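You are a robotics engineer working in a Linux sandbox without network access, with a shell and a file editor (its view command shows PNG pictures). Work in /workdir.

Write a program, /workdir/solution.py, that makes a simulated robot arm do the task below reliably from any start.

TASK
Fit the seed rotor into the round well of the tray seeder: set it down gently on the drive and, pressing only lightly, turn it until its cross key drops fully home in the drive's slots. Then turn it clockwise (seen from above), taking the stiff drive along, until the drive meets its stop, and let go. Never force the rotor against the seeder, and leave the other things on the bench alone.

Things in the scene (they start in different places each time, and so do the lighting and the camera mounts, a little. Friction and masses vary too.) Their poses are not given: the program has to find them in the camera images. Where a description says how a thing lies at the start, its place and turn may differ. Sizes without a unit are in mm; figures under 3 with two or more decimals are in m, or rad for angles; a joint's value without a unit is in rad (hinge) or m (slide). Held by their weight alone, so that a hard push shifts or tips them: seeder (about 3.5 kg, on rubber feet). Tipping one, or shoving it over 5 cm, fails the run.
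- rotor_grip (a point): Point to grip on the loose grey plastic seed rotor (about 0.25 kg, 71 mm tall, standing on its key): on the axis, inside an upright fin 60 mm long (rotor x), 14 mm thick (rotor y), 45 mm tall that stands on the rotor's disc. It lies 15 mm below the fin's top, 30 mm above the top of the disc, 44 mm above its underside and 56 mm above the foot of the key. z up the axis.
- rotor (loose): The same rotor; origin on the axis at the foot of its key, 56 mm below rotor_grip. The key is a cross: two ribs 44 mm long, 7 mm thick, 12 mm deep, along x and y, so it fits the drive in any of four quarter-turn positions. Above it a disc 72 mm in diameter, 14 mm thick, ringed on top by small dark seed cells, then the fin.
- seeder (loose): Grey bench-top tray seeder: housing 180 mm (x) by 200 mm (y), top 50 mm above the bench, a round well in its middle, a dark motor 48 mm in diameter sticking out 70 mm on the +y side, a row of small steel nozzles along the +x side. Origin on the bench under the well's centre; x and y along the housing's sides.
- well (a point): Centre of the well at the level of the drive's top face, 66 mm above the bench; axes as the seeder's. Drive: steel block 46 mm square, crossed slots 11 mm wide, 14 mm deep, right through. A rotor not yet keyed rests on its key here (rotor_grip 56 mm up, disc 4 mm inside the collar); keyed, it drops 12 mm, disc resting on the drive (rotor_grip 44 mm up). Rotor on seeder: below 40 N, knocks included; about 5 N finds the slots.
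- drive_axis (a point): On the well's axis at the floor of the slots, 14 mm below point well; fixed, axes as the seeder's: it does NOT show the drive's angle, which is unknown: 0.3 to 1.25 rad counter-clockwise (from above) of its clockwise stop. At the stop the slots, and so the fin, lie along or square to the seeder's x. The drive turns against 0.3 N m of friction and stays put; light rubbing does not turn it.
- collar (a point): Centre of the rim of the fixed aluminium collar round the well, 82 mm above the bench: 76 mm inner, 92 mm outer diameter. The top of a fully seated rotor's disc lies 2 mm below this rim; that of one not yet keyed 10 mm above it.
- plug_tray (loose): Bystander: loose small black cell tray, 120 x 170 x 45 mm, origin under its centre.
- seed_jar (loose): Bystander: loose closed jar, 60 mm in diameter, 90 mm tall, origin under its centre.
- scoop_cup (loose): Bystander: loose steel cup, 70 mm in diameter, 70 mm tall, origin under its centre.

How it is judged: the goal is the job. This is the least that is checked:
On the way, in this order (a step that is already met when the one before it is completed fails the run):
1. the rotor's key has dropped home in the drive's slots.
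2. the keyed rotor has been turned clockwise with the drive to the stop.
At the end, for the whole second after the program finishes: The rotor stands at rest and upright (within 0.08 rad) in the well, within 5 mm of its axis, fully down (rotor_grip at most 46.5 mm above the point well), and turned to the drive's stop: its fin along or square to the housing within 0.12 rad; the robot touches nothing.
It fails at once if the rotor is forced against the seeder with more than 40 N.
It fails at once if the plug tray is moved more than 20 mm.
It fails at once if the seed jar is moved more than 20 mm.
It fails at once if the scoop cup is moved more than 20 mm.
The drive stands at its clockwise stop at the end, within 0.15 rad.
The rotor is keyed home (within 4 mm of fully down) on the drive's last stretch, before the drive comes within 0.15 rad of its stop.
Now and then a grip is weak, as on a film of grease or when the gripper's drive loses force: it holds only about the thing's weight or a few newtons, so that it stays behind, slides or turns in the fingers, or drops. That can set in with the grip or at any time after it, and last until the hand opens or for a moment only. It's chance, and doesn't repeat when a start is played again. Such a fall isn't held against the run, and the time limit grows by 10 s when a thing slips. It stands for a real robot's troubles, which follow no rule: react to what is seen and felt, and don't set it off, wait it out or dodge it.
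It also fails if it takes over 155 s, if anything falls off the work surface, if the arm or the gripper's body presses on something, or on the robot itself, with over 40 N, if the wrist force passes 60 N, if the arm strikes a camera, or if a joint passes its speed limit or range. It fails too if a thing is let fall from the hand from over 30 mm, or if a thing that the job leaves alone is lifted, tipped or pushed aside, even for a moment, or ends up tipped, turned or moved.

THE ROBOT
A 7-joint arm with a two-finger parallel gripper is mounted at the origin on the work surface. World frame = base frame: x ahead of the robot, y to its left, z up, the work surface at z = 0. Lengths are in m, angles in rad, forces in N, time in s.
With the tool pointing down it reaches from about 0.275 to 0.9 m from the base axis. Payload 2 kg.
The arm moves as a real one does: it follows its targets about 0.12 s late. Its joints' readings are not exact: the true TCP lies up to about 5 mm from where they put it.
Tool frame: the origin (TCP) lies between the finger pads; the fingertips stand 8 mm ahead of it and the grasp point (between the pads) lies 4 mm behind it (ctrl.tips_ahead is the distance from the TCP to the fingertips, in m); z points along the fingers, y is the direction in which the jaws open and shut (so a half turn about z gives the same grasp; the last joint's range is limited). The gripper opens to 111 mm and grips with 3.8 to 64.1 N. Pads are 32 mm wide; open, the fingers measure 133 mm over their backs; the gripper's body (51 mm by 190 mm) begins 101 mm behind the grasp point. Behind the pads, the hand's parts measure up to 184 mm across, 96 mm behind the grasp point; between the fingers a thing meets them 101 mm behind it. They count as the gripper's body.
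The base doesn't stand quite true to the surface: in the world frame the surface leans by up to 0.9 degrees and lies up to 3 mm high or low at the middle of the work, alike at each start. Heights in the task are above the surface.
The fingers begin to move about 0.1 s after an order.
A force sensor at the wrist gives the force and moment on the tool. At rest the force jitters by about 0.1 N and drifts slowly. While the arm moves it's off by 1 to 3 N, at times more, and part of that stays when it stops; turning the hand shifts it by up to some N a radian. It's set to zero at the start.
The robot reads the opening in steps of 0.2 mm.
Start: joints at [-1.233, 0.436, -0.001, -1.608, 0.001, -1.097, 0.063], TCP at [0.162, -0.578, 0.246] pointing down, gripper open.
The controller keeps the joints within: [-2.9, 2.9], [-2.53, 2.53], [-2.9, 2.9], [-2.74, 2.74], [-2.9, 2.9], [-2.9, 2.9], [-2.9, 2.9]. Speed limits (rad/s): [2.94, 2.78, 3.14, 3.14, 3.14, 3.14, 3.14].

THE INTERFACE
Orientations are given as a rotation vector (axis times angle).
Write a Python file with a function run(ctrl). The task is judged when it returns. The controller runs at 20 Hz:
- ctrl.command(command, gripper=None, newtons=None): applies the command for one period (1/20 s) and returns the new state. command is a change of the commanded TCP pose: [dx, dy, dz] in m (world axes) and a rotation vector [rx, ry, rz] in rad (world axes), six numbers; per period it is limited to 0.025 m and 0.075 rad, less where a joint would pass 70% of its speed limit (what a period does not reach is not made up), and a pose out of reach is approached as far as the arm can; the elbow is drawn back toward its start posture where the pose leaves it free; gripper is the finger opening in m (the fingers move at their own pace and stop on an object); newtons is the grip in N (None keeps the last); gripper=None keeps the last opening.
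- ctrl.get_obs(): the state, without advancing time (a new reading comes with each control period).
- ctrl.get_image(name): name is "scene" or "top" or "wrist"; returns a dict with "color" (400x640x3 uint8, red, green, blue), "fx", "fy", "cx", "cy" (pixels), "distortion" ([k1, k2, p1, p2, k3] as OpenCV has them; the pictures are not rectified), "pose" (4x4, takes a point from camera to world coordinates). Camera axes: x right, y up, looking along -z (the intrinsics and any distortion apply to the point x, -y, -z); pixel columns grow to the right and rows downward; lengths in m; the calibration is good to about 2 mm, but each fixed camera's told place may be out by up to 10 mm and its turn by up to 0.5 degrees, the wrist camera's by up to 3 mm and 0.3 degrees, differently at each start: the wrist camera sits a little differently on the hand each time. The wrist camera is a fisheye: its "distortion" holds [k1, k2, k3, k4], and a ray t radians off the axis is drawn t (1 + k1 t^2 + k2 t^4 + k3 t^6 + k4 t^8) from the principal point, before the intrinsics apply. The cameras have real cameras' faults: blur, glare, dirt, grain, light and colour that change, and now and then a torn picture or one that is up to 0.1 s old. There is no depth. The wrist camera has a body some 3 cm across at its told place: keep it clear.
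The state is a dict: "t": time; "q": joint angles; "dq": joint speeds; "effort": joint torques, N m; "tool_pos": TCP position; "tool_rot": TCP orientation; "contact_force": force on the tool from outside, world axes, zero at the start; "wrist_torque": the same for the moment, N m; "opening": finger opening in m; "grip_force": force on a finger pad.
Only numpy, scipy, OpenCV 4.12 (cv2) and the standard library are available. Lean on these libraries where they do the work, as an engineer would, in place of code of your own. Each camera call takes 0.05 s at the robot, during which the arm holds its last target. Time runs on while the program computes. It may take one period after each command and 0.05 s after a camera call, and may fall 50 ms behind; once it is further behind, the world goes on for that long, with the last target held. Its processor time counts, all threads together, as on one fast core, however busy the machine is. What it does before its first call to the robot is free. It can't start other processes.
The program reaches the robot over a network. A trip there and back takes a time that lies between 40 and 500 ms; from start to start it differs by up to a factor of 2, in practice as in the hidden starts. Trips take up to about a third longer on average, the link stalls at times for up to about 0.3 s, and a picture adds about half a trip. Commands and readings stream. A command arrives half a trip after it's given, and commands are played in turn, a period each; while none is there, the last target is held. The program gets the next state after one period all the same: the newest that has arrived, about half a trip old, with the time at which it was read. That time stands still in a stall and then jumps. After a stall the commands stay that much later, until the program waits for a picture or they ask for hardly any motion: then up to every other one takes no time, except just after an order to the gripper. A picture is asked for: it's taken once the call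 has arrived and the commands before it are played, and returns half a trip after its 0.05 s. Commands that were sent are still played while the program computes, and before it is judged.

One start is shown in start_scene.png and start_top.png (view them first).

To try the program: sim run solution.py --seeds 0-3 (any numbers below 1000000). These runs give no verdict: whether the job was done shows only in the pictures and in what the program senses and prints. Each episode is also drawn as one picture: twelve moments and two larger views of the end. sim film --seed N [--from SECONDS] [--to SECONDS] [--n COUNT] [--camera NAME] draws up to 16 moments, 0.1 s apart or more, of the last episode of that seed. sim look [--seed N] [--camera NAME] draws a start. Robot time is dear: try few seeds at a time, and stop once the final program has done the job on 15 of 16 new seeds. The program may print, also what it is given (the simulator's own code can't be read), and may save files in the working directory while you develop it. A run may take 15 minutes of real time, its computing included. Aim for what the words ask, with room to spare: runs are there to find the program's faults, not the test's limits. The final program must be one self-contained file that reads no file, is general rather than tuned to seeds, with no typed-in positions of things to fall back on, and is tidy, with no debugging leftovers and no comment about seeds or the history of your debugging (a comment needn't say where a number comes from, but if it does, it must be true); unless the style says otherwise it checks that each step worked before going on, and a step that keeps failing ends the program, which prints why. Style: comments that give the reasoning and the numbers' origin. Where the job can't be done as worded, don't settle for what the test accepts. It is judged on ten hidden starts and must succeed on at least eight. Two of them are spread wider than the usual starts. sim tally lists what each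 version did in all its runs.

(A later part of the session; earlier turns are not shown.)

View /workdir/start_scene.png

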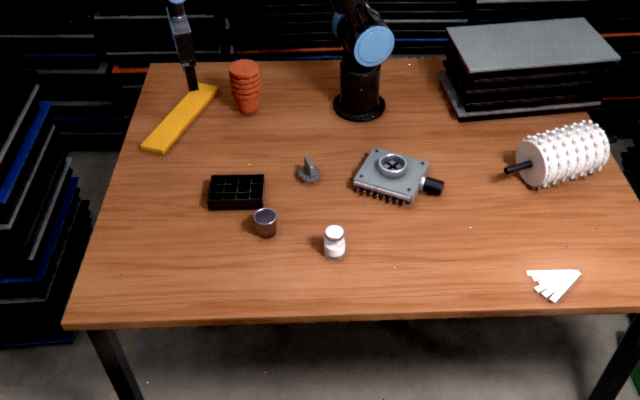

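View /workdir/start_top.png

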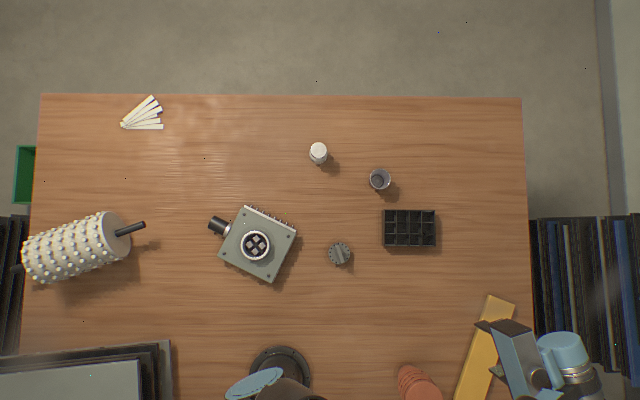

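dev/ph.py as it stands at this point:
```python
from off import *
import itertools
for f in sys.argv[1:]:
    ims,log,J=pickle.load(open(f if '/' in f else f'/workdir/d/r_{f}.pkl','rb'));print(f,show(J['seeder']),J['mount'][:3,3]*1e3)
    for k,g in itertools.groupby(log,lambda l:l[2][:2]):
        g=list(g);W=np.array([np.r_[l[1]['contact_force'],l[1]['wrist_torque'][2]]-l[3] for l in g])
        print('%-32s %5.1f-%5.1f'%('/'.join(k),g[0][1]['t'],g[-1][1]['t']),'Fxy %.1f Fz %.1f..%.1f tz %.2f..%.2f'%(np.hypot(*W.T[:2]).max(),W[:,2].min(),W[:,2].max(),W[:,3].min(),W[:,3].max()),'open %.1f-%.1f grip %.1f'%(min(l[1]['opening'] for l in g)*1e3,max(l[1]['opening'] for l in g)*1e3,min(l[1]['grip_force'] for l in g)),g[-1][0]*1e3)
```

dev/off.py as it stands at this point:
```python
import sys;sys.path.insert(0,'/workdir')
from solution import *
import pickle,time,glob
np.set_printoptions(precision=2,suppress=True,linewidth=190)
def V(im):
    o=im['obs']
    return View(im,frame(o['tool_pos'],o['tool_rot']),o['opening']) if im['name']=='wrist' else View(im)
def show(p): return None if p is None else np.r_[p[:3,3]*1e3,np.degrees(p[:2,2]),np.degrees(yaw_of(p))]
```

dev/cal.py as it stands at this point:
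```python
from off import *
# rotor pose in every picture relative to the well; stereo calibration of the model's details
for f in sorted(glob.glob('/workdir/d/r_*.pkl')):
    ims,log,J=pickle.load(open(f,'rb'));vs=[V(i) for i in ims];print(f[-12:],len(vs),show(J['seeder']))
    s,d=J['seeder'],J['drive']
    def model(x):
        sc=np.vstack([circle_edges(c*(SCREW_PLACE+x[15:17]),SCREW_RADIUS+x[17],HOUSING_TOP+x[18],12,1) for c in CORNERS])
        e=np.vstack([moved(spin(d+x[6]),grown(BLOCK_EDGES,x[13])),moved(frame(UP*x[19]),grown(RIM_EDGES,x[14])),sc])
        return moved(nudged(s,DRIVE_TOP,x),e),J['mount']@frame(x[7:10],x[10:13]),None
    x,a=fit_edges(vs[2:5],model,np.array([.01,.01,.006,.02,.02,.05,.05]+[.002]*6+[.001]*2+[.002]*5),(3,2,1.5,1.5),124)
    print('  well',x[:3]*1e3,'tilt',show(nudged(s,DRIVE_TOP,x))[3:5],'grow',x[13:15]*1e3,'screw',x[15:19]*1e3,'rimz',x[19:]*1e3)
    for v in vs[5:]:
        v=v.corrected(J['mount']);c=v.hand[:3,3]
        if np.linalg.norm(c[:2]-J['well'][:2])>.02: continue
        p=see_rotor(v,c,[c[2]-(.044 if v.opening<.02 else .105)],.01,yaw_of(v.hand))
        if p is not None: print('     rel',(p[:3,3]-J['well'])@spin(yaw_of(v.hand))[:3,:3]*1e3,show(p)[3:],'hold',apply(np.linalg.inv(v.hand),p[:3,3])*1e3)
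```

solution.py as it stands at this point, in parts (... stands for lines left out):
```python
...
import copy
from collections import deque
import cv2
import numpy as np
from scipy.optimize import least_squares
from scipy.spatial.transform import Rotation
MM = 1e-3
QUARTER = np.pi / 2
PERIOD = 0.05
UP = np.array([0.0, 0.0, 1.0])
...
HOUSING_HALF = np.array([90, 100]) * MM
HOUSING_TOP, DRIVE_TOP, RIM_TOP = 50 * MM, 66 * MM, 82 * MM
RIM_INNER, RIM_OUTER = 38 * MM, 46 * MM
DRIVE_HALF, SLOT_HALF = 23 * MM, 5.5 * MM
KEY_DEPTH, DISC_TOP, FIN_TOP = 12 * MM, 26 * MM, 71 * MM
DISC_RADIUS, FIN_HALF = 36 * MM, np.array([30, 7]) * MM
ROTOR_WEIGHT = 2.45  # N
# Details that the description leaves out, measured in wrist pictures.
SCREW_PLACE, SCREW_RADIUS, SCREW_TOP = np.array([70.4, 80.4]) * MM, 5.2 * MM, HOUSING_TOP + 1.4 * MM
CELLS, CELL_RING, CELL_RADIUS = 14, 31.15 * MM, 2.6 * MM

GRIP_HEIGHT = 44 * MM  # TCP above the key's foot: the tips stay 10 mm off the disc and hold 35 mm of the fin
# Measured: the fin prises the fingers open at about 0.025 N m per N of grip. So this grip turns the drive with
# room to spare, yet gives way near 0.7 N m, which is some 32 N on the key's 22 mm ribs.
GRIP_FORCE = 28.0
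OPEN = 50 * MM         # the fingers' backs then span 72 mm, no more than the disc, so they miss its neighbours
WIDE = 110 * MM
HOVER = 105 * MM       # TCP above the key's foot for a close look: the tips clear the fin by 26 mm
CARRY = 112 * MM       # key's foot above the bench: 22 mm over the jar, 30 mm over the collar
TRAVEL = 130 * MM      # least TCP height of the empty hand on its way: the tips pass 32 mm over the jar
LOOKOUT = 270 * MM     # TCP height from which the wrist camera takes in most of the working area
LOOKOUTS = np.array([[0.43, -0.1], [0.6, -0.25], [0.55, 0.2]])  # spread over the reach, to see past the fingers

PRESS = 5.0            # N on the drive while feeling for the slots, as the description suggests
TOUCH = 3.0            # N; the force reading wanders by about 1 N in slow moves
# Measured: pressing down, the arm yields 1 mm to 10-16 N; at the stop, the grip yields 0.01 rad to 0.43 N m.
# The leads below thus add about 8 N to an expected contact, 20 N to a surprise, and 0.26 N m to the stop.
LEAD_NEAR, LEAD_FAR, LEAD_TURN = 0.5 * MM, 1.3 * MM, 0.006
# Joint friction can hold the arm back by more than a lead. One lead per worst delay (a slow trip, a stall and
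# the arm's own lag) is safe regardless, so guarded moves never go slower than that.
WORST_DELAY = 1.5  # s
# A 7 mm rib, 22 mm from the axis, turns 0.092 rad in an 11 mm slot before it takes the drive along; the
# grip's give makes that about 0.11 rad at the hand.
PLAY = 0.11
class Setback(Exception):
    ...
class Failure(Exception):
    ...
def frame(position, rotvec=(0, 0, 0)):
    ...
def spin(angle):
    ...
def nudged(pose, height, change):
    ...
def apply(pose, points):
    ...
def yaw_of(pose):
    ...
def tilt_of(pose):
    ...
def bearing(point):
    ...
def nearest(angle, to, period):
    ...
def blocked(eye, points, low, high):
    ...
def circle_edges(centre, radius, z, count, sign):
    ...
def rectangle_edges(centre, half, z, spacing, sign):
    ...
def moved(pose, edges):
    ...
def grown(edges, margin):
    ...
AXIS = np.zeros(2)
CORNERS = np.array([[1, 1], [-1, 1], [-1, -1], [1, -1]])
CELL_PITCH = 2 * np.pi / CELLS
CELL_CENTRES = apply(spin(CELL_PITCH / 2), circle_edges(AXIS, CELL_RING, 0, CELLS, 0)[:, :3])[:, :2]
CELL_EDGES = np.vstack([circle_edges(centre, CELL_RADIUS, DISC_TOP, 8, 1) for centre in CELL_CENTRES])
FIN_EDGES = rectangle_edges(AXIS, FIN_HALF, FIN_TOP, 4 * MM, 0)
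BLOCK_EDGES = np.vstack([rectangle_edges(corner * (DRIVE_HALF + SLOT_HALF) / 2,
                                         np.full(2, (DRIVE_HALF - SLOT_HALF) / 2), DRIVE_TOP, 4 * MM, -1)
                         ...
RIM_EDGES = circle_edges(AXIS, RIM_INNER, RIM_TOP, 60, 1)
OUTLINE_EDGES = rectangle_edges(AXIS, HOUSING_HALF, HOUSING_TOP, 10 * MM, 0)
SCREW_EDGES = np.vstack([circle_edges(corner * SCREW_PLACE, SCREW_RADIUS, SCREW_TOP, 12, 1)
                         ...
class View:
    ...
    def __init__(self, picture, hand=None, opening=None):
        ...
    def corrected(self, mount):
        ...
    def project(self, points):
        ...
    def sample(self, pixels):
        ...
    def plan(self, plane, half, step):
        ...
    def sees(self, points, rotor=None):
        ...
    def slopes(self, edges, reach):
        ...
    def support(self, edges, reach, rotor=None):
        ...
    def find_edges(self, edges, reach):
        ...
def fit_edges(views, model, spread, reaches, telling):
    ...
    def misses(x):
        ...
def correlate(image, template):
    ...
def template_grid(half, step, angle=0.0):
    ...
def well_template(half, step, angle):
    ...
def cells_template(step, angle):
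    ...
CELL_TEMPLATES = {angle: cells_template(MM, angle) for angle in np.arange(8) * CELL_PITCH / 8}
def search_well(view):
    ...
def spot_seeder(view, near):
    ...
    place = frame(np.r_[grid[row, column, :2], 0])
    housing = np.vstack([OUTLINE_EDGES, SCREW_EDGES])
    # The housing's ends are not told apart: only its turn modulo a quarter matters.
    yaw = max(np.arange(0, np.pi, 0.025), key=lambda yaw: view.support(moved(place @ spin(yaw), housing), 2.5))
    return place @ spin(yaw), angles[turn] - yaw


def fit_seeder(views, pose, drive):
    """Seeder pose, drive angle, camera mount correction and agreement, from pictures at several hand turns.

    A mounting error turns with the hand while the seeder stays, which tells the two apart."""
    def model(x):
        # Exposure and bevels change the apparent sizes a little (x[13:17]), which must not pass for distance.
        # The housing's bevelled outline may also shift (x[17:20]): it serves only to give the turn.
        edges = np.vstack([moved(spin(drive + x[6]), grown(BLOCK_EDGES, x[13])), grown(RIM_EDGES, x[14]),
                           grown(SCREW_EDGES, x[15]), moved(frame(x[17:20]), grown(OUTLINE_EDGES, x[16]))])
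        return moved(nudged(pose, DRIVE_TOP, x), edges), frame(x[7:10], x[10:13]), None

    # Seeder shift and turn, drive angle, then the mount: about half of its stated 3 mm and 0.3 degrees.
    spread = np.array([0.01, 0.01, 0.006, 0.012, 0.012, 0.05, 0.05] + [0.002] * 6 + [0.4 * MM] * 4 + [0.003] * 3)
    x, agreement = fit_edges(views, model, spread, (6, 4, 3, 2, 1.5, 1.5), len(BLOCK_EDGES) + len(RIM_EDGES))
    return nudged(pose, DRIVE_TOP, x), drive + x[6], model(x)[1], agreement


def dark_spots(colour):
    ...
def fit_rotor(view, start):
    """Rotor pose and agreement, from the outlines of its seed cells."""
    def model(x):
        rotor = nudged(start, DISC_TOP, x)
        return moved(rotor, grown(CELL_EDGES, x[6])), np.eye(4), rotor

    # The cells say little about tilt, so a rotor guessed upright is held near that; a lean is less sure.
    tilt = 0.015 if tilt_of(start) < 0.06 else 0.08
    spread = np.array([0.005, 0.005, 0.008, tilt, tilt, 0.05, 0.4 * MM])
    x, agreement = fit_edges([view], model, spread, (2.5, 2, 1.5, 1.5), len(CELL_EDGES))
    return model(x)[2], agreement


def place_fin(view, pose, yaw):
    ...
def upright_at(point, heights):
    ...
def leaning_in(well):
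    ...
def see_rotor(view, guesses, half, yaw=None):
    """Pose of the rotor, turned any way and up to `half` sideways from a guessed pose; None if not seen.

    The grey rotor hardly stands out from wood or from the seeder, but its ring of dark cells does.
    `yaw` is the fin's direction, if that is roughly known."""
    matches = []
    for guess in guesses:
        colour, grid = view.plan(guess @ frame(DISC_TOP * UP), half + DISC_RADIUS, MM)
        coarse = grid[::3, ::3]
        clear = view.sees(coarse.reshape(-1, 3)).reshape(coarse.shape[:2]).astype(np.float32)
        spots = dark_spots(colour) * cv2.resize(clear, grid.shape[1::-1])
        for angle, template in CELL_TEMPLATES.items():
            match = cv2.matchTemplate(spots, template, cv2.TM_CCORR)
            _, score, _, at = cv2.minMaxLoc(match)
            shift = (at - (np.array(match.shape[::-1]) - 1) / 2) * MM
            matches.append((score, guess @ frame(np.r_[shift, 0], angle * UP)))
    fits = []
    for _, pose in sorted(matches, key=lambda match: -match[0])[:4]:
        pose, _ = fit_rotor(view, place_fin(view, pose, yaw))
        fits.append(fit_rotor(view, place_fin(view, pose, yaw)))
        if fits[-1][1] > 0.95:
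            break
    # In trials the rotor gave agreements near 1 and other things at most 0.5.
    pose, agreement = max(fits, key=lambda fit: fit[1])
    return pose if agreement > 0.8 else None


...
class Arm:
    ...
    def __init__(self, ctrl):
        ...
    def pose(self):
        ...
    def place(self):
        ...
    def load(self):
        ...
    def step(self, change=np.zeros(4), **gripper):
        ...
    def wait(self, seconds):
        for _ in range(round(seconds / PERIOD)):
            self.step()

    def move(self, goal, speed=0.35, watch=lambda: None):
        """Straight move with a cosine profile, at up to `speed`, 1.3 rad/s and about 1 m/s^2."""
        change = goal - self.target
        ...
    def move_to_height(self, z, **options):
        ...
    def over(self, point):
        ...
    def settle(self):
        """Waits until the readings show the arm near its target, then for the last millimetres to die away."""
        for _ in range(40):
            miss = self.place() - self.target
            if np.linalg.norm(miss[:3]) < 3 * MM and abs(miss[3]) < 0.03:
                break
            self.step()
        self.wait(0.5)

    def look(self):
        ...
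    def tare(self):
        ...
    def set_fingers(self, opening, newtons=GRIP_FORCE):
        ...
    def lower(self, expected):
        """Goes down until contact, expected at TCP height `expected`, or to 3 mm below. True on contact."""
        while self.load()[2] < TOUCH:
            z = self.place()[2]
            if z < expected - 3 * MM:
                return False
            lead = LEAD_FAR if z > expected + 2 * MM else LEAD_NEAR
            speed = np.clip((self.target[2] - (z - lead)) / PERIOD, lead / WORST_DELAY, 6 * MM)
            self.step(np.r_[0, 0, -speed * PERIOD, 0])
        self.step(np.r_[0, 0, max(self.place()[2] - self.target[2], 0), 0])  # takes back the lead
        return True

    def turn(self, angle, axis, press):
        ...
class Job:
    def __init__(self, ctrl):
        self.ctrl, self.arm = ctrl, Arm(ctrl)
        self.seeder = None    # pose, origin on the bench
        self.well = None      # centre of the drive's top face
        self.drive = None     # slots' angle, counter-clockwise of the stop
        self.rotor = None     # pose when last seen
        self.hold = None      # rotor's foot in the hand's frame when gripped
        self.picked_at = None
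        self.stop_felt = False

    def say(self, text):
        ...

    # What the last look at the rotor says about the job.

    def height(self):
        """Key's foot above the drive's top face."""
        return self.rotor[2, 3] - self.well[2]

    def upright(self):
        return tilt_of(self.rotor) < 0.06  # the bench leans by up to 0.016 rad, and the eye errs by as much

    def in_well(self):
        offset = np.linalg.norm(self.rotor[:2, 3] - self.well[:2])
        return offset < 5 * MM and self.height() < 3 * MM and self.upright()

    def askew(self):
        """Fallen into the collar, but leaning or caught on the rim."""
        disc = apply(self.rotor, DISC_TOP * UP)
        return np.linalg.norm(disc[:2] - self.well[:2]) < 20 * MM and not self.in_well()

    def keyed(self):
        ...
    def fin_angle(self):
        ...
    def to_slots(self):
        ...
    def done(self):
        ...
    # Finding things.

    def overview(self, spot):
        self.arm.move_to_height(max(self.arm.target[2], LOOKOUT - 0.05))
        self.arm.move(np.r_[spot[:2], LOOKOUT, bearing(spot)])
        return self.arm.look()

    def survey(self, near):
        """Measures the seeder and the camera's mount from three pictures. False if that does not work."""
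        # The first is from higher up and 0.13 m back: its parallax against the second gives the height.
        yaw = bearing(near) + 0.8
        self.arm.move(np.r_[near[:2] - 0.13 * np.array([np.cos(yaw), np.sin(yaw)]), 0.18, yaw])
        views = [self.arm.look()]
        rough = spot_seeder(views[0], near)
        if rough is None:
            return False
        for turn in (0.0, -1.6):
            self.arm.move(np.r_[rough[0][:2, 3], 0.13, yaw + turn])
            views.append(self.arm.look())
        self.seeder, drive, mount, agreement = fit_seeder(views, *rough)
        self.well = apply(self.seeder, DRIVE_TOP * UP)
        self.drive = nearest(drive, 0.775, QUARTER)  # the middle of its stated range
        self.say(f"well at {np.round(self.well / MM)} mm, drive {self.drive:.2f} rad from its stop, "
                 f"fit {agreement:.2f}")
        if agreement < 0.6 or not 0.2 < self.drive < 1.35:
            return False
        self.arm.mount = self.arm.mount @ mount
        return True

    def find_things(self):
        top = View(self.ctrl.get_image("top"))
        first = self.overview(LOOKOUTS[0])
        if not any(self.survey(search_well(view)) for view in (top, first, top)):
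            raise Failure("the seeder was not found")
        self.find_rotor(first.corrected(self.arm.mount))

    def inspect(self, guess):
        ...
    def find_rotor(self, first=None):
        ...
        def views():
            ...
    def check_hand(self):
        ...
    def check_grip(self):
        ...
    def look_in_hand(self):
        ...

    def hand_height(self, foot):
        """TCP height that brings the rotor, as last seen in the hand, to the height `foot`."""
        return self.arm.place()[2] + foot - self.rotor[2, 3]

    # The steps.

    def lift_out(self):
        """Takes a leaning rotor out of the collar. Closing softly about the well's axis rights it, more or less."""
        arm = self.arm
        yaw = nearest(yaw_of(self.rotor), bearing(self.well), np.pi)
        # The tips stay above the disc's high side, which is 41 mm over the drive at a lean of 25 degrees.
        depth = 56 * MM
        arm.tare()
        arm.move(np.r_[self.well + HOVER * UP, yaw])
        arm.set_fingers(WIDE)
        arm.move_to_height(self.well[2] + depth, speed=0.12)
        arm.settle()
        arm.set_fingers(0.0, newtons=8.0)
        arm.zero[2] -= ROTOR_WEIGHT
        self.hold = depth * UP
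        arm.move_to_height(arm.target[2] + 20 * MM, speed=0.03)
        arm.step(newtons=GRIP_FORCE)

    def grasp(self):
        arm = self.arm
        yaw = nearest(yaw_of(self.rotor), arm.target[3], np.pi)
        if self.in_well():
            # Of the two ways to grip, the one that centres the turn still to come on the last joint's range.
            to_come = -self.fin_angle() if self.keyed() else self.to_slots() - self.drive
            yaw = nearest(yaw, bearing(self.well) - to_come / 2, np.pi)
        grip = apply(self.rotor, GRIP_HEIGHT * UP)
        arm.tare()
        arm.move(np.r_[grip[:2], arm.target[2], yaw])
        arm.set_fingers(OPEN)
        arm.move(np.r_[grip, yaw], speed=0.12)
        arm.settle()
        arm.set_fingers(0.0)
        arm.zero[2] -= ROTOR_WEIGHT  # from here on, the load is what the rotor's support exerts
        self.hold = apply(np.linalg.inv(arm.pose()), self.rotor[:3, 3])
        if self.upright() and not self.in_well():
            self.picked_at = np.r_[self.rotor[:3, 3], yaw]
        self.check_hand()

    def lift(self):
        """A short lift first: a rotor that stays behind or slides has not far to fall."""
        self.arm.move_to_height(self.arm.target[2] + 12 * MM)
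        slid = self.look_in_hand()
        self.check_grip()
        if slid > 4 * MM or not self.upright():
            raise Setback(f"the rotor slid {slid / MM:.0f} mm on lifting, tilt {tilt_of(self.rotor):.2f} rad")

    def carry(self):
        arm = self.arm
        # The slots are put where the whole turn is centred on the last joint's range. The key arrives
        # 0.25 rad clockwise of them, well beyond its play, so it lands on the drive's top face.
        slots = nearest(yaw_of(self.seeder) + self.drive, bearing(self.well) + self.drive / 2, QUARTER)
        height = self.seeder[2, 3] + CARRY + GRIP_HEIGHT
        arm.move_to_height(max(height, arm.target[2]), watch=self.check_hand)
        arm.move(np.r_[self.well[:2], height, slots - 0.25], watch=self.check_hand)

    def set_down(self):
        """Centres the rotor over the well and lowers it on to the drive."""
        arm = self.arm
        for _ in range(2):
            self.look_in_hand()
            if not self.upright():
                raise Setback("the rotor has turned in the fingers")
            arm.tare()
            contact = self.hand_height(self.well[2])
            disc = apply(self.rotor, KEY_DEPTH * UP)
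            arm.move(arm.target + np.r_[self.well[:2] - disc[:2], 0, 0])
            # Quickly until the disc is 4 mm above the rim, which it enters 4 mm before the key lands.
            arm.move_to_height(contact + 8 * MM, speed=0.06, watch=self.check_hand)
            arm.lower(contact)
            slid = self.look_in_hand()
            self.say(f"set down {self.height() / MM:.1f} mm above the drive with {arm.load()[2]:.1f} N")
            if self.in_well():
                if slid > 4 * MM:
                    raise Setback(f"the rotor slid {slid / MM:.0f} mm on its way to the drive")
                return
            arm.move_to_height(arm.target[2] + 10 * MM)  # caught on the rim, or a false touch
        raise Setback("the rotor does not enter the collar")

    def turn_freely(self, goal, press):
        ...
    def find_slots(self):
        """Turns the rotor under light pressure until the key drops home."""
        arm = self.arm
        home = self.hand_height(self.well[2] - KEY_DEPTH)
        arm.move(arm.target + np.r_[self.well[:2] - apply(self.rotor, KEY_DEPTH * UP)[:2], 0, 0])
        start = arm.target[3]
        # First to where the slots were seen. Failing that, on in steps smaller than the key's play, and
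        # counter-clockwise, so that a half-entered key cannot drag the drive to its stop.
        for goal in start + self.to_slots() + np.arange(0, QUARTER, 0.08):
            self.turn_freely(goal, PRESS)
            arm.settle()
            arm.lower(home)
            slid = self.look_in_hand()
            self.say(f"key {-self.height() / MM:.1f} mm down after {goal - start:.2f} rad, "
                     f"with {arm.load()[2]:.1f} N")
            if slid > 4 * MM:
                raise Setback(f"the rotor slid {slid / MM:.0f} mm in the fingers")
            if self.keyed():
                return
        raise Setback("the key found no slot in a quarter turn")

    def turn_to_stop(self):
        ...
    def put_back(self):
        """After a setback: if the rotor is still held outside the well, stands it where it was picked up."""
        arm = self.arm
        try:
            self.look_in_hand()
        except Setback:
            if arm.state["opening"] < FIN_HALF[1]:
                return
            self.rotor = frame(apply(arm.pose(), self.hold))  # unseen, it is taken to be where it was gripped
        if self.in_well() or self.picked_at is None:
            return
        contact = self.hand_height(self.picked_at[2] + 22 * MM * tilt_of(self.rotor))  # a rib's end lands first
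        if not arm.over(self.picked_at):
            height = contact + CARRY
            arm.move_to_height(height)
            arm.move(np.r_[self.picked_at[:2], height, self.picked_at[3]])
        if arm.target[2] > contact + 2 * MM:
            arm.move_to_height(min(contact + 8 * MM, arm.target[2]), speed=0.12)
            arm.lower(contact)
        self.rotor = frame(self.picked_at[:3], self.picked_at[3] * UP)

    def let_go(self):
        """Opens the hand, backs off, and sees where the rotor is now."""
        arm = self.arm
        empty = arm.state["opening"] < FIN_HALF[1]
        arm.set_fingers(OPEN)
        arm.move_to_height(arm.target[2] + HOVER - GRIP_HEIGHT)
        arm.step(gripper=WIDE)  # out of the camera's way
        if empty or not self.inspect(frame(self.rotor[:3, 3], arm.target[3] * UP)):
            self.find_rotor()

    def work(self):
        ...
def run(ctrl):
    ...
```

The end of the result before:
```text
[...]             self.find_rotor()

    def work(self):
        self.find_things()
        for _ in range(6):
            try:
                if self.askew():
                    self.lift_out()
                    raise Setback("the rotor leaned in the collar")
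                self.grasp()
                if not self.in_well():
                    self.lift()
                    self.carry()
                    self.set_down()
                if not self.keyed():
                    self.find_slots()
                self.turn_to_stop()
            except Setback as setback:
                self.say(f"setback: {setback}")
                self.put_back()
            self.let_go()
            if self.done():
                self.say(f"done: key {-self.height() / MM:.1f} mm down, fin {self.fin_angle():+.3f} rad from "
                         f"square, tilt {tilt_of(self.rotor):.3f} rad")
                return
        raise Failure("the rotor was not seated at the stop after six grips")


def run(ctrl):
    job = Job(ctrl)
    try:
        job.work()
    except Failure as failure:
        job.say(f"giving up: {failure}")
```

```bash
cd /workdir; python3 - <<'E'
s=open('solution.py').read()
def rep(a,b):
    global s
    assert s.count(a)==1,(s.count(a),a); s=s.replace(a,b)
rep("""WIDE = 110 * MM
HOVER = 105 * MM       # TCP above the key's foot for a close look: the tips clear the fin by 26 mm
""","""WIDE = 110 * MM        # all but fully open, which keeps the fingers out of the camera's way
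HOVER = 112 * MM       # TCP above the key's foot for a close look: the tips clear the fin, and the jar by 14 mm
""")
rep("arm.step(gripper=WIDE)  # out of the camera's way","arm.step(gripper=WIDE)")
rep("""# Measured: the fin prises the fingers open at about 0.025 N m per N of grip. So this grip turns the drive with
# room to spare, yet gives way near 0.7 N m, which is some 32 N on the key's 22 mm ribs.
GRIP_FORCE = 28.0
""","")
rep("PRESS = 5.0  ","""# Measured: the fin prises the fingers open at about 0.025 N m per N of grip. So this grip turns the drive with
# room to spare, yet should give way near 0.7 N m, which is some 32 N on the key's 22 mm ribs.
GRIP_FORCE = 28.0      # N
PRESS = 5.0  """)
rep("""# Measured: pressing down, the arm yields 1 mm to 10-16 N; at the stop, the grip yields 0.01 rad to 0.43 N m.
# The leads below thus add about 8 N to an expected contact, 20 N to a surprise, and 0.26 N m to the stop.
""","""STIFFNESS = 16 / MM    # N/m of the arm pressing down; measured as 10 to 16 N/mm
# These leads add about 8 N to an expected contact and 20 N to a surprise. At the stop, where 43 N m/rad was
# measured, the last adds 0.26 N m.
""")
rep("    # In trials the rotor gave agreements near 1 and other things at most 0.5.\n","    # Measured agreements: near 1 for an upright rotor, 0.84 or more for a leaning one, up to 0.73 for others.\n")
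rep("then the mount: about half of its stated 3 mm and 0.3 degrees.","then the mount, which is stated to be within 3 mm and 0.005 rad.")
rep("""            self.step()
        self.wait(0.5)
""","""            self.step()
        else:
            self.target = self.place()  # the controller cut the move short; go on from where the arm is
        self.wait(0.5)
""")
rep("""or to 3 mm below. True on contact.\"\"\"""","""but at most to 3 mm below that.\"\"\"""")
rep("""                return False
            lead =""","""                return
            lead =""")
rep("""# takes back the lead
        return True
""","""# takes back the lead
""")
rep("""        # The first is from higher up and 0.13 m back: its parallax against the second gives the height.
        yaw = bearing(near) + 0.8
""","""        # The first is from higher up and 0.13 m aside: its parallax against the second gives the height.
        yaw = bearing(near) + 1.3
""")
rep("for turn in (0.0, -1.6):","for turn in (0.0, -1.8):")
rep("np.r_[rough[0][:2, 3], 0.13, yaw + turn]","np.r_[rough[0][:2, 3], TRAVEL, yaw + turn]")
rep("        self.picked_at = None\n","        self.parking = None   # the last place outside the well where the rotor stood upright, so known to be free\n")
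s=s.replace("self.picked_at","self.parking")
rep("""        if self.upright() and not self.in_well():
            self.parking =""","""        if self.parking is None or (self.upright() and not self.in_well()):
            self.parking =""")
rep("if self.in_well() or self.parking is None:","if self.in_well():")
rep("stands it where it was picked up.","stands it back where it last stood.")
rep("if slid > 4 * MM or not self.upright():","if slid > 3 * MM or not self.upright():")
rep("""        arm.move(arm.target + np.r_[self.well[:2] - apply(self.rotor, KEY_DEPTH * UP)[:2], 0, 0])
        start""","""        # Ease off to 3 N under the wanted pressure: the arm sags by about that much as it starts to turn.
        ease = np.clip((arm.load()[2] - (PRESS - 3)) / STIFFNESS, 0, LEAD_NEAR)
        arm.move(arm.target + np.r_[self.off_centre(), ease, 0])
        start""")
rep("""            disc = apply(self.rotor, KEY_DEPTH * UP)
            arm.move(arm.target + np.r_[self.well[:2] - disc[:2], 0, 0])
""","""            arm.move(arm.target + np.r_[self.off_centre(), 0, 0])
""")
rep("""    def upright(self):""",'''    def off_centre(self):
        """The sideways shift that brings the disc's underside on to the well's axis."""
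        return (self.well - apply(self.rotor, KEY_DEPTH * UP))[:2]

    def upright(self):''')
rep("""        disc = apply(self.rotor, DISC_TOP * UP)
        return np.linalg.norm(disc[:2] - self.well[:2]) < 20 * MM and not self.in_well()""","""        return np.linalg.norm(self.off_centre()) < 20 * MM and not self.in_well()""")
rep("""        offset = np.linalg.norm(self.rotor[:2, 3] - self.well[:2])
        return offset < 5 * MM and""","""        return np.linalg.norm(self.off_centre()) < 5 * MM and""")
rep("""    def grasp(self):
""",'''    def grasp(self):
        """Grips the fin of the upright rotor, on the bench or in the well."""
''')
rep("""    def carry(self):
""",'''    def carry(self):
        """Brings the rotor over the well."""
''')
rep("""    def lift_out(self):
        \"\"\"Takes a leaning rotor out of the collar. Closing softly about the well's axis rights it, more or less.\"\"\"""","""    def lift_out(self):
        \"\"\"Takes a leaning rotor out of the collar. Closing softly about the well's axis all but rights it.\"\"\"""")
open('solution.py','w').write(s)
E
awk 'length>118' solution.py; python3 -m pyflakes solution.py 2>/dev/null; cat solution.py dev/rec.py > dev/recsol.py; sim run dev/recsol.py --seeds 0; sim run solution.py --seeds 100-103
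```

```text
seed 0: ran (67.5 s, 0.68 s of it while the program computed)
  peaks (forces smoothed over 0.04 s; joint_speed as a share of its limit): {'wrist_N': 10.51, 'joint_speed': 0.4}
  printed:
      17.6 s  well at [617. 126.  67.] mm, drive 0.48 rad from its stop, fit 0.98
      21.5 s  rotor at [544. -89.   1.] mm, tilt 0.01 rad
      41.3 s  set down 0.9 mm above the drive with 11.5 N
      53.7 s  key 11.5 mm down after 0.24 rad, with 7.8 N
      59.7 s  stop felt 0.105 rad past square, 0.42 N m
      65.6 s  done: key 11.9 mm down, fin +0.004 rad from square, tilt 0.010 rad
    d/r_16662135.pkl
seed 0 drawn, picture: /workdir/pics/film_25_0.png
1 run
seed 100: ran (68.02 s, 0.56 s of it while the program computed)
  peaks (forces smoothed over 0.04 s; joint_speed as a share of its limit): {'wrist_N': 8.48, 'joint_speed': 0.51}
  printed:
      17.9 s  well at [594. 129.  66.] mm, drive 0.33 rad from its stop, fit 0.98
      22.3 s  rotor at [ 533. -193.    1.] mm, tilt 0.01 rad
      42.9 s  set down 0.7 mm above the drive with 6.0 N
      54.4 s  key 11.0 mm down after 0.24 rad, with 8.6 N
      60.2 s  stop felt 0.105 rad past square, 0.41 N m
      66.2 s  done: key 12.6 mm down, fin -0.003 rad from square, tilt 0.012 rad
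seed 101: ran (64.78 s, 0.55 s of it while the program computed)
  peaks (forces smoothed over 0.04 s; joint_speed as a share of its limit): {'wrist_N': 6.76, 'joint_speed': 0.34}
  printed:
      16.3 s  well at [545. 117.  66.] mm, drive 0.97 rad from its stop, fit 0.98
      19.8 s  rotor at [566. -72.   1.] mm, tilt 0.01 rad
      39.2 s  set down 1.1 mm above the drive with 2.8 N
      50.6 s  key 10.9 mm down after 0.24 rad, with 8.0 N
      57.7 s  stop felt 0.106 rad past square, 0.40 N m
      63.0 s  done: key 11.6 mm down, fin -0.001 rad from square, tilt 0.009 rad
seed 102: ran (61.73 s, 0.71 s of it while the program computed)
  peaks (forces smoothed over 0.04 s; joint_speed as a share of its limit): {'wrist_N': 7.13, 'joint_speed': 0.35}
  printed:
      16.5 s  well at [519. 138.  63.] mm, drive 0.60 rad from its stop, fit 0.98
      21.0 s  rotor at [ 427. -277.   -2.] mm, tilt 0.01 rad
      39.0 s  set down 1.0 mm above the drive with 3.1 N
      49.4 s  key 10.9 mm down after 0.24 rad, with 7.0 N
      54.9 s  stop felt 0.106 rad past square, 0.43 N m
      60.0 s  done: key 11.6 mm down, fin +0.001 rad from square, tilt 0.010 rad
seed 103: ran (72.66 s, 0.99 s of it while the program computed)
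  peaks (forces smoothed over 0.04 s; joint_speed as a share of its limit): {'wrist_N': 14.04, 'joint_speed': 0.53}
  printed:
      16.8 s  well at [419. 114.  64.] mm, drive 0.44 rad from its stop, fit 0.98
      21.6 s  rotor at [ 392. -341.   -0.] mm, tilt 0.01 rad
      39.6 s  set down 1.0 mm above the drive with 13.3 N
      39.6 s  setback: the rotor slid 5 mm on its way to the drive
      60.0 s  key 11.0 mm down after 0.24 rad, with 9.1 N
      65.6 s  stop felt 0.107 rad past square, 0.43 N m
      70.9 s  done: key 11.6 mm down, fin +0.003 rad from square, tilt 0.013 rad
seed 100 drawn, picture: /workdir/pics/film_29_100.png
seed 101 drawn, picture: /workdir/pics/film_29_101.png
seed 102 drawn, picture: /workdir/pics/film_29_102.png
seed 103 drawn, picture: /workdir/pics/film_29_103.png
4 run
```

View /workdir/pics/film_29_103.png

```bash
cd /workdir/dev; python3 ph.py 16662135 | tail -19; python3 -c "
from off import *
ims,log,J=pickle.load(open('/workdir/d/r_16662135.pkl','rb'))
print(np.round([l[1]['contact_force'][2]-l[3][2] for l in log if l[2][0]=='find_slots'][:60:2]).astype(int))"
```

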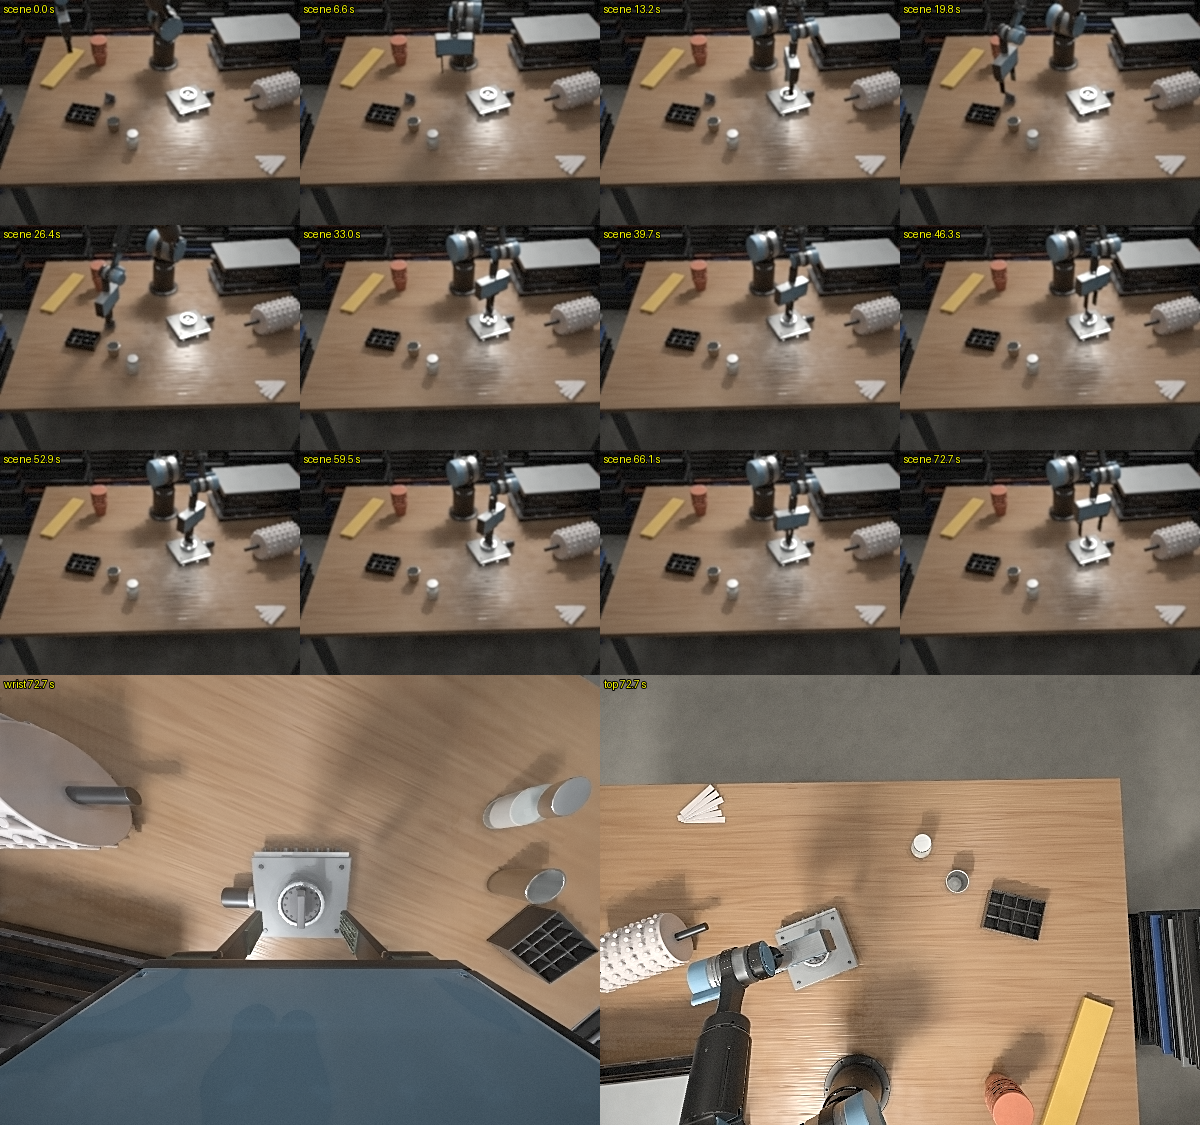

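```text
carry/move                        29.5- 30.6 Fxy 1.7 Fz -1.6..2.5 tz -0.02..0.01 open 13.9-13.9 grip 27.9 [ 617.34  126.21  156.97 -263.62]
set_down/look_in_hand             30.6- 32.9 Fxy 2.3 Fz 0.0..2.1 tz -0.02..0.01 open 13.9-13.9 grip 27.9 [ 617.34  126.21  156.97 -263.62]
set_down/move                     32.9- 33.2 Fxy 0.3 Fz -0.2..-0.1 tz 0.00..0.01 open 13.9-13.9 grip 27.9 [ 616.97  126.57  156.66 -263.81]
set_down/move_to_height           33.2- 34.3 Fxy 0.5 Fz -0.4..0.5 tz -0.00..0.02 open 13.9-13.9 grip 27.9 [ 616.97  126.57  117.96 -263.81]
set_down/lower                    34.3- 39.8 Fxy 1.0 Fz -1.0..4.6 tz -0.01..0.02 open 13.9-13.9 grip 27.9 [ 616.97  126.57  110.87 -263.81]
set_down/look_in_hand             39.8- 41.3 Fxy 3.0 Fz 4.7..11.6 tz 0.01..0.01 open 13.9-13.9 grip 27.9 [ 616.97  126.57  110.87 -263.81]
find_slots/move                   41.3- 41.5 Fxy 3.0 Fz 11.4..11.7 tz 0.01..0.01 open 13.9-13.9 grip 27.9 [ 616.82  126.49  111.37 -263.81]
find_slots/turn_freely            41.6- 43.2 Fxy 3.1 Fz 0.9..11.9 tz -0.03..0.02 open 13.9-13.9 grip 27.9 [616.75 126.35 111.6  -20.47]
find_slots/settle                 43.3- 44.3 Fxy 0.6 Fz -0.6..0.4 tz -0.00..0.02 open 13.9-13.9 grip 27.9 [616.75 126.35 111.6  -20.47]
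find_slots/lower                  44.3- 52.2 Fxy 1.3 Fz -0.7..4.4 tz -0.01..0.02 open 13.9-13.9 grip 27.9 [616.75 126.35  98.9  -20.47]
find_slots/look_in_hand           52.3- 53.7 Fxy 1.9 Fz 5.8..8.6 tz -0.01..0.01 open 13.9-13.9 grip 27.9 [616.75 126.35  98.9  -20.47]
turn_to_stop                      53.8- 53.8 Fxy 1.3 Fz 7.6..7.6 tz -0.01..-0.01 open 13.9-13.9 grip 27.9 [616.75 126.35  99.3  -20.47]
turn_to_stop/turn                 53.9- 59.7 Fxy 2.7 Fz -3.6..7.9 tz -0.01..0.43 open 13.9-13.9 grip 27.9 [ 616.92  126.63   98.97 -607.04]
turn_to_stop/turn_freely          59.8- 60.5 Fxy 2.9 Fz 2.7..5.5 tz 0.41..0.62 open 13.9-13.9 grip 28.0 [ 616.88  126.57   98.99 -495.98]
turn_to_stop/settle               60.5- 61.5 Fxy 3.2 Fz 2.9..5.9 tz -0.02..0.18 open 13.9-13.9 grip 27.9 [ 616.88  126.57   98.99 -495.98]
let_go/set_fingers                61.6- 62.7 Fxy 1.3 Fz 0.8..2.9 tz -0.01..0.02 open 13.9-49.9 grip 0.0 [ 616.88  126.57   98.99 -495.98]
let_go/move_to_height             62.8- 63.2 Fxy 0.7 Fz 1.6..2.0 tz -0.00..0.01 open 49.9-49.9 grip 0.0 [ 616.88  126.57  166.99 -495.98]
let_go                            63.3- 63.3 Fxy 0.6 Fz 1.7..1.7 tz -0.00..-0.00 open 49.9-49.9 grip 0.0 [ 616.88  126.57  166.99 -495.98]
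let_go/inspect                    63.4- 65.6 Fxy 1.1 Fz 0.5..2.7 tz -0.00..0.01 open 49.9-110.0 grip 0.0 [ 617.09  126.12  167.46 -495.98]
[12 11 12 12 12 12 11 12 12 11  9  9  9  8  8  8  7  6  3  0  0  0  0  0  0  0  0  0  0 -1]
```

```bash
cd /workdir; sim run solution.py --seeds 104-109 | grep -v drawn
```

```text
seed 104: ran (69.23 s, 0.68 s of it while the program computed)
  peaks (forces smoothed over 0.04 s; joint_speed as a share of its limit): {'wrist_N': 9.54, 'joint_speed': 0.36}
  printed:
      17.4 s  well at [647. 219.  67.] mm, drive 0.89 rad from its stop, fit 0.99
      22.3 s  rotor at [ 552. -272.    2.] mm, tilt 0.01 rad
      41.9 s  set down 0.7 mm above the drive with 8.0 N
      53.8 s  key 11.1 mm down after 0.24 rad, with 7.9 N
      61.9 s  stop felt 0.109 rad past square, 0.43 N m
      67.4 s  done: key 12.2 mm down, fin +0.001 rad from square, tilt 0.012 rad
seed 105: ran (71.12 s, 0.71 s of it while the program computed)
  peaks (forces smoothed over 0.04 s; joint_speed as a share of its limit): {'wrist_N': 7.29, 'joint_speed': 0.36}
  printed:
      17.9 s  well at [658. 133.  67.] mm, drive 0.87 rad from its stop, fit 0.97
      22.7 s  rotor at [ 407. -161.   -1.] mm, tilt 0.01 rad
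      43.3 s  set down 0.6 mm above the drive with 4.3 N
      55.9 s  key 10.9 mm down after 0.24 rad, with 8.1 N
      63.4 s  stop felt 0.106 rad past square, 0.41 N m
      69.3 s  done: key 12.4 mm down, fin +0.000 rad from square, tilt 0.017 rad
seed 106: ran (58.25 s, 0.59 s of it while the program computed)
  peaks (forces smoothed over 0.04 s; joint_speed as a share of its limit): {'wrist_N': 6.36, 'joint_speed': 0.38}
  printed:
      15.3 s  well at [524.  36.  67.] mm, drive 0.33 rad from its stop, fit 0.96
      19.1 s  rotor at [ 526. -253.    1.] mm, tilt 0.02 rad
      36.9 s  set down 0.8 mm above the drive with 2.5 N
      47.2 s  key 11.1 mm down after 0.24 rad, with 5.6 N
      51.7 s  stop felt 0.108 rad past square, 0.42 N m
      56.5 s  done: key 12.2 mm down, fin +0.002 rad from square, tilt 0.017 rad
seed 107: ran (61.29 s, 0.65 s of it while the program computed)
  peaks (forces smoothed over 0.04 s; joint_speed as a share of its limit): {'wrist_N': 7.25, 'joint_speed': 0.37}
  printed:
      15.8 s  well at [592.  25.  66.] mm, drive 0.78 rad from its stop, fit 0.98
      19.9 s  rotor at [ 562. -321.    0.] mm, tilt 0.01 rad
      37.7 s  set down 0.5 mm above the drive with 4.0 N
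      48.5 s  key 11.6 mm down after 0.24 rad, with 7.3 N
      54.5 s  stop felt 0.107 rad past square, 0.41 N m
      59.5 s  done: key 12.3 mm down, fin +0.001 rad from square, tilt 0.018 rad
seed 108: ran (70.58 s, 0.61 s of it while the program computed)
  peaks (forces smoothed over 0.04 s; joint_speed as a share of its limit): {'wrist_N': 7.33, 'joint_speed': 0.35}
  printed:
      18.0 s  well at [548. 210.  64.] mm, drive 1.02 rad from its stop, fit 0.98
      22.4 s  rotor at [ 505. -127.   -2.] mm, tilt 0.02 rad
      42.2 s  set down 0.9 mm above the drive with 4.1 N
      54.8 s  key 11.0 mm down after 0.24 rad, with 9.1 N
      62.8 s  stop felt 0.108 rad past square, 0.41 N m
      68.7 s  done: key 12.4 mm down, fin -0.001 rad from square, tilt 0.015 rad
seed 109: ran (81.77 s, 0.79 s of it while the program computed)
  peaks (forces smoothed over 0.04 s; joint_speed as a share of its limit): {'wrist_N': 6.4, 'joint_speed': 0.41}
  printed:
      17.6 s  well at [638. 115.  67.] mm, drive 0.68 rad from its stop, fit 0.39
      29.7 s  well at [633. 115.  67.] mm, drive 0.68 rad from its stop, fit 0.97
      34.1 s  rotor at [ 433. -154.   -0.] mm, tilt 0.01 rad
      55.1 s  set down 0.8 mm above the drive with 3.1 N
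      67.4 s  key 11.3 mm down after 0.24 rad, with 7.6 N
      74.1 s  stop felt 0.107 rad past square, 0.42 N m
      79.9 s  done: key 12.3 mm down, fin +0.005 rad from square, tilt 0.015 rad
6 run
```

```bash
cd /workdir; (cat solution.py dev/rec.py; cat <<'E'
def _w(self):
    self.find_things()
Job.work=_w; Job.work.__code__=_w.__code__.replace(co_name='work')
E
) > dev/surv.py; sim run dev/surv.py --seeds 109; cd dev; cat > t9.py <<'E'
from off import *
import os
f=max(glob.glob('/workdir/d/r_*'),key=os.path.getmtime);ims,log,J=pickle.load(open(f,'rb'));vs=[V(i) for i in ims]
w=search_well(vs[0]);print(w,search_well(vs[1]),J['well'])
out=[]
for i in range(2,min(8,len(vs)-1)):
    r=spot_seeder(vs[i],w);s,d,M,a=fit_seeder([vs[i]],*r);print(i,show(r[0]),r[1]%QUARTER,show(s@frame(UP*.066)),d%QUARTER,a)
    out.append(cv2.resize(ims[i]['color'][40:340,170:470,::-1],None,fx=1.7,fy=1.7))
r=spot_seeder(vs[2],w);s,d,M,a=fit_seeder(vs[2:5],*r);print(show(s@frame(UP*.066)),M[:3,3]*1e3,a, J['mount'][:3,3]*1e3)
cv2.imwrite('../m.png',np.vstack([np.hstack(out[i:i+3]) for i in range(0,len(out),3)]))
E
python3 t9.py
```

View /workdir/m.png

```text
seed 109: ran (35.98 s, 0.49 s of it while the program computed)
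  peaks (forces smoothed over 0.04 s; joint_speed as a share of its limit): {'wrist_N': 2.37, 'joint_speed': 0.41}
  printed:
      17.7 s  well at [638. 115.  67.] mm, drive 0.68 rad from its stop, fit 0.37
      29.6 s  well at [633. 115.  67.] mm, drive 0.68 rad from its stop, fit 0.97
      34.0 s  rotor at [ 433. -154.   -0.] mm, tilt 0.01 rad
    d/r_9600410.pkl
seed 109 drawn, picture: /workdir/pics/film_36_109.png
1 run
[0.63 0.1  0.07] [0.64 0.11 0.07] [0.63 0.12 0.07]
2 [639.5  117.     0.     0.     0.   169.02] 0.7151914291880916 [639.09 116.58  67.08  -1.2    0.25 169.33] 0.680131716317816 0.9919354838709677
3 [636.5  116.     0.     0.     0.   169.02] 0.6628315516282619 [636.71 116.99  67.48  -1.07   0.27 169.23] 0.6836508592686377 0.9838709677419355
4 [633.5  112.     0.     0.     0.   169.02] 0.7151914291880916 [633.66 111.6   67.42  -0.87   0.34 169.36] 0.681230750821952 0.9919354838709677
5 [638.5  117.     0.     0.     0.   169.02] 0.7151914291880916 [638.79 116.74  67.21  -1.23   0.32 169.32] 0.6795152661771713 1.0
6 [636.5  116.     0.     0.     0.   169.02] 0.6628315516282619 [636.72 117.09  67.69  -1.06   0.37 169.2 ] 0.6850135707259493 0.9758064516129032
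7 [633.5  112.     0.     0.     0.   170.45] 0.6901914291880917 [633.68 111.62  67.49  -1.01   0.4  169.38] 0.6790339514253403 1.0
[637.98 114.69  67.27  -1.     0.07 170.07] [1.11 2.27 0.82] 0.3709677419354839 [-3.38  1.69  0.64]
```

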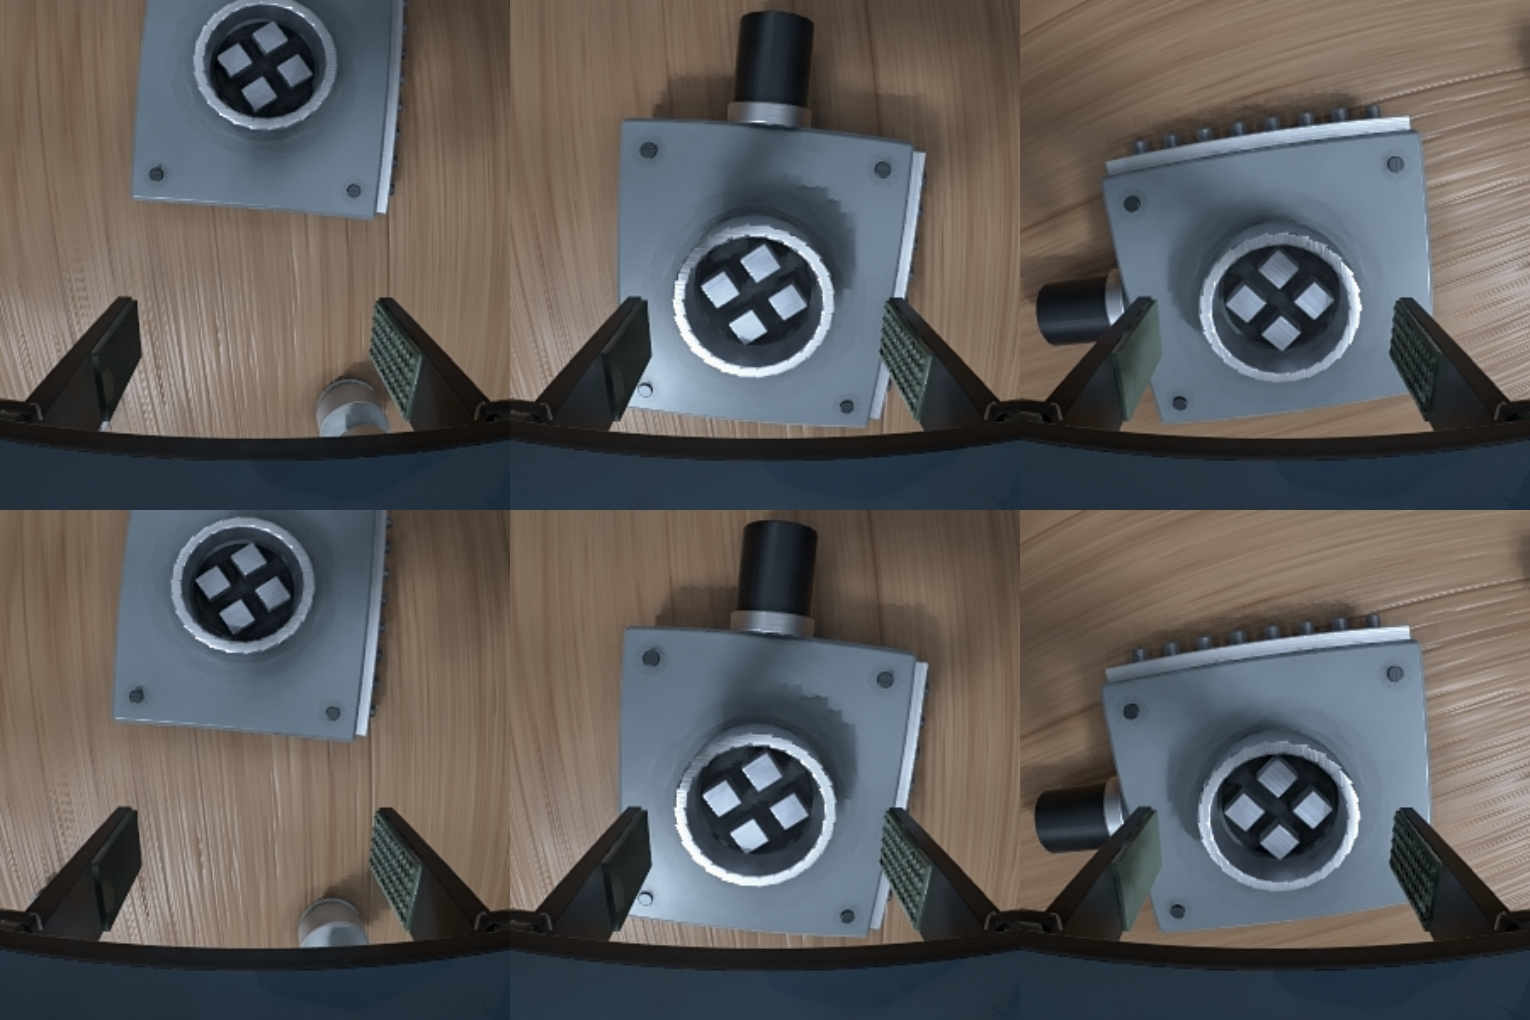

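```bash
cd /workdir; python3 - <<'E'
s=open('solution.py').read()
def rep(a,b):
    global s
    assert s.count(a)==1,(s.count(a),a); s=s.replace(a,b)
def between(a,b,new):
    global s
    i=s.index(a); j=s.index(b,i); s=s[:i]+new+s[j:]
between("def fit_seeder(","    def model(x):\n        # Exposure",'''def fit_seeder(views, spots):
    """Seeder pose, drive angle, camera mount correction and agreement, from pictures at several hand turns.

    A mounting error turns with the hand while the seeder stays, which tells the two apart. It can set the
    views 8 mm at odds, more than the edge search reaches, so it is first solved for from the rough `spots`."""
    system = np.vstack([np.c_[np.eye(2), -view.pose[:2, :2]] for view in views])
    rough = np.linalg.lstsq(system, np.concatenate([pose[:2, 3] for pose, _ in spots]), rcond=None)[0]
    pose, drive = frame(np.r_[rough[:2], 0], yaw_of(spots[-1][0]) * UP), spots[-1][1]
    shift = np.r_[rough[2:], 0]

''')
rep("frame(x[7:10], x[10:13]), None","frame(shift + x[7:10], x[10:13]), None")
rep("[0.002] * 6 + [0.4 * MM] * 4","[0.003] * 6 + [0.4 * MM] * 4")
between("    def survey(self","        self.well = apply",'''    def survey(self, near, turn):
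        """Measures the seeder and the camera's mount from three pictures. False if that does not work."""
        # The first is from higher up and 0.13 m aside: its parallax against the second gives the height.
        yaw = bearing(near) + turn
        views, spots = [], []
        for aside, z, hand_yaw in ((0.13, 0.18, yaw), (0, TRAVEL, yaw), (0, TRAVEL, yaw - 1.8)):
            self.arm.move(np.r_[near[:2] - aside * np.array([np.cos(yaw), np.sin(yaw)]), z, hand_yaw])
            views.append(self.arm.look())
            spots.append(spot_seeder(views[-1], near))
            if spots[-1] is None:
                self.say(f"no well to be seen near {np.round(near / MM)} mm")
                return False
            near = spots[0][0][:3, 3]
        self.seeder, drive, mount, agreement = fit_seeder(views, spots)
''')
rep("""        if agreement < 0.6 or not 0.2 < self.drive < 1.35:
            return False
        self.arm.mount = self.arm.mount @ mount
""","""        if agreement < 0.75 or not 0.2 < self.drive < 1.35:  # a sound fit gives about 0.97
            return False
        self.arm.mount = mount
""")
rep("""        if not any(self.survey(search_well(view)) for view in (top, first, top)):
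""","""        # Each retry looks from other sides, in case glare spoiled a picture.
        if not any(self.survey(search_well(view), turn) for view, turn in ((top, 1.3), (first, 0.9), (top, 1.7))):
""")
open('solution.py','w').write(s)
E
cd dev; cat > t10.py <<'E'
from off import *
rng=np.random.default_rng(0)
for f in sorted(glob.glob('/workdir/d/r_*')):
    ims,log,J=pickle.load(open(f,'rb'));vs=[V(i) for i in ims[2:5]];w=J['well'];res=[]
    for k in range(6):
        E=frame(rng.uniform(-1,1,3)*.003*(k>0),rng.uniform(-1,1,3)*.004*(k>0));vv=[v.corrected(E) for v in vs]
        sp=[spot_seeder(v,w) for v in vv];s,d,M,a=fit_seeder(vv,sp)
        res.append(np.r_[(apply(s,UP*DRIVE_TOP)-w)*1e3,1e3*nearest(yaw_of(s)-yaw_of(J['seeder']),0,QUARTER),1e3*nearest(d-J['drive'],0,QUARTER),a])
    res=np.array(res);print(f[-12:],res[0],'worst',np.abs(res[:,:5]).max(0),res[:,5].min().round(2))
E
python3 t10.py
```

```text
15548878.pkl [-0.05 -0.    0.41  0.46  0.22  1.  ] worst [0.07 0.01 2.4  1.48 0.44] 1.0
15548886.pkl [-0.05  0.01 -0.21  1.    0.01  0.97] worst [0.06 0.05 1.72 1.95 0.22] 0.97
16662135.pkl [-0.03 -0.02 -0.55  0.76  0.34  0.98] worst [0.04 0.02 2.15 1.06 0.35] 0.98
20540294.pkl [-0.04 -0.02  0.36  1.7   0.02  0.98] worst [0.05 0.03 1.97 2.07 0.5 ] 0.97
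23523464.pkl [-0.04 -0.01 -0.16  0.75  0.34  0.98] worst [0.05 0.01 2.18 1.25 0.4 ] 0.98
59031072.pkl [-0.06 -0.01 -0.68  1.29  0.08  0.96] worst [0.08 0.01 2.99 1.52 0.42] 0.95
60735598.pkl [-0.04  0.   -0.86  0.98  0.01  0.98] worst [0.05 0.   2.48 1.31 0.38] 0.98
64564465.pkl [-0.07  0.   -0.01  1.21  0.16  0.98] worst [0.09 0.02 2.13 1.67 0.35] 0.98
69235605.pkl [-0.04 -0.   -0.47  1.63  0.05  0.98] worst [0.05 0.   2.92 2.53 0.12] 0.98
75323179.pkl [-0.05 -0.01 -0.02  0.84  0.35  0.98] worst [0.07 0.02 2.19 0.86 0.46] 0.97
79665098.pkl [-0.06  0.02 -0.22  0.94 -0.28  0.98] worst [0.07 0.02 2.47 1.89 0.28] 0.98
_9600410.pkl [-0.07 -0.04  0.11  2.1   0.4   0.98] worst [0.08 0.05 1.99 2.57 0.72] 0.98
96146146.pkl [-0.04 -0.01 -0.07  1.26  0.25  0.98] worst [0.06 0.02 1.7  1.83 0.46] 0.97
```

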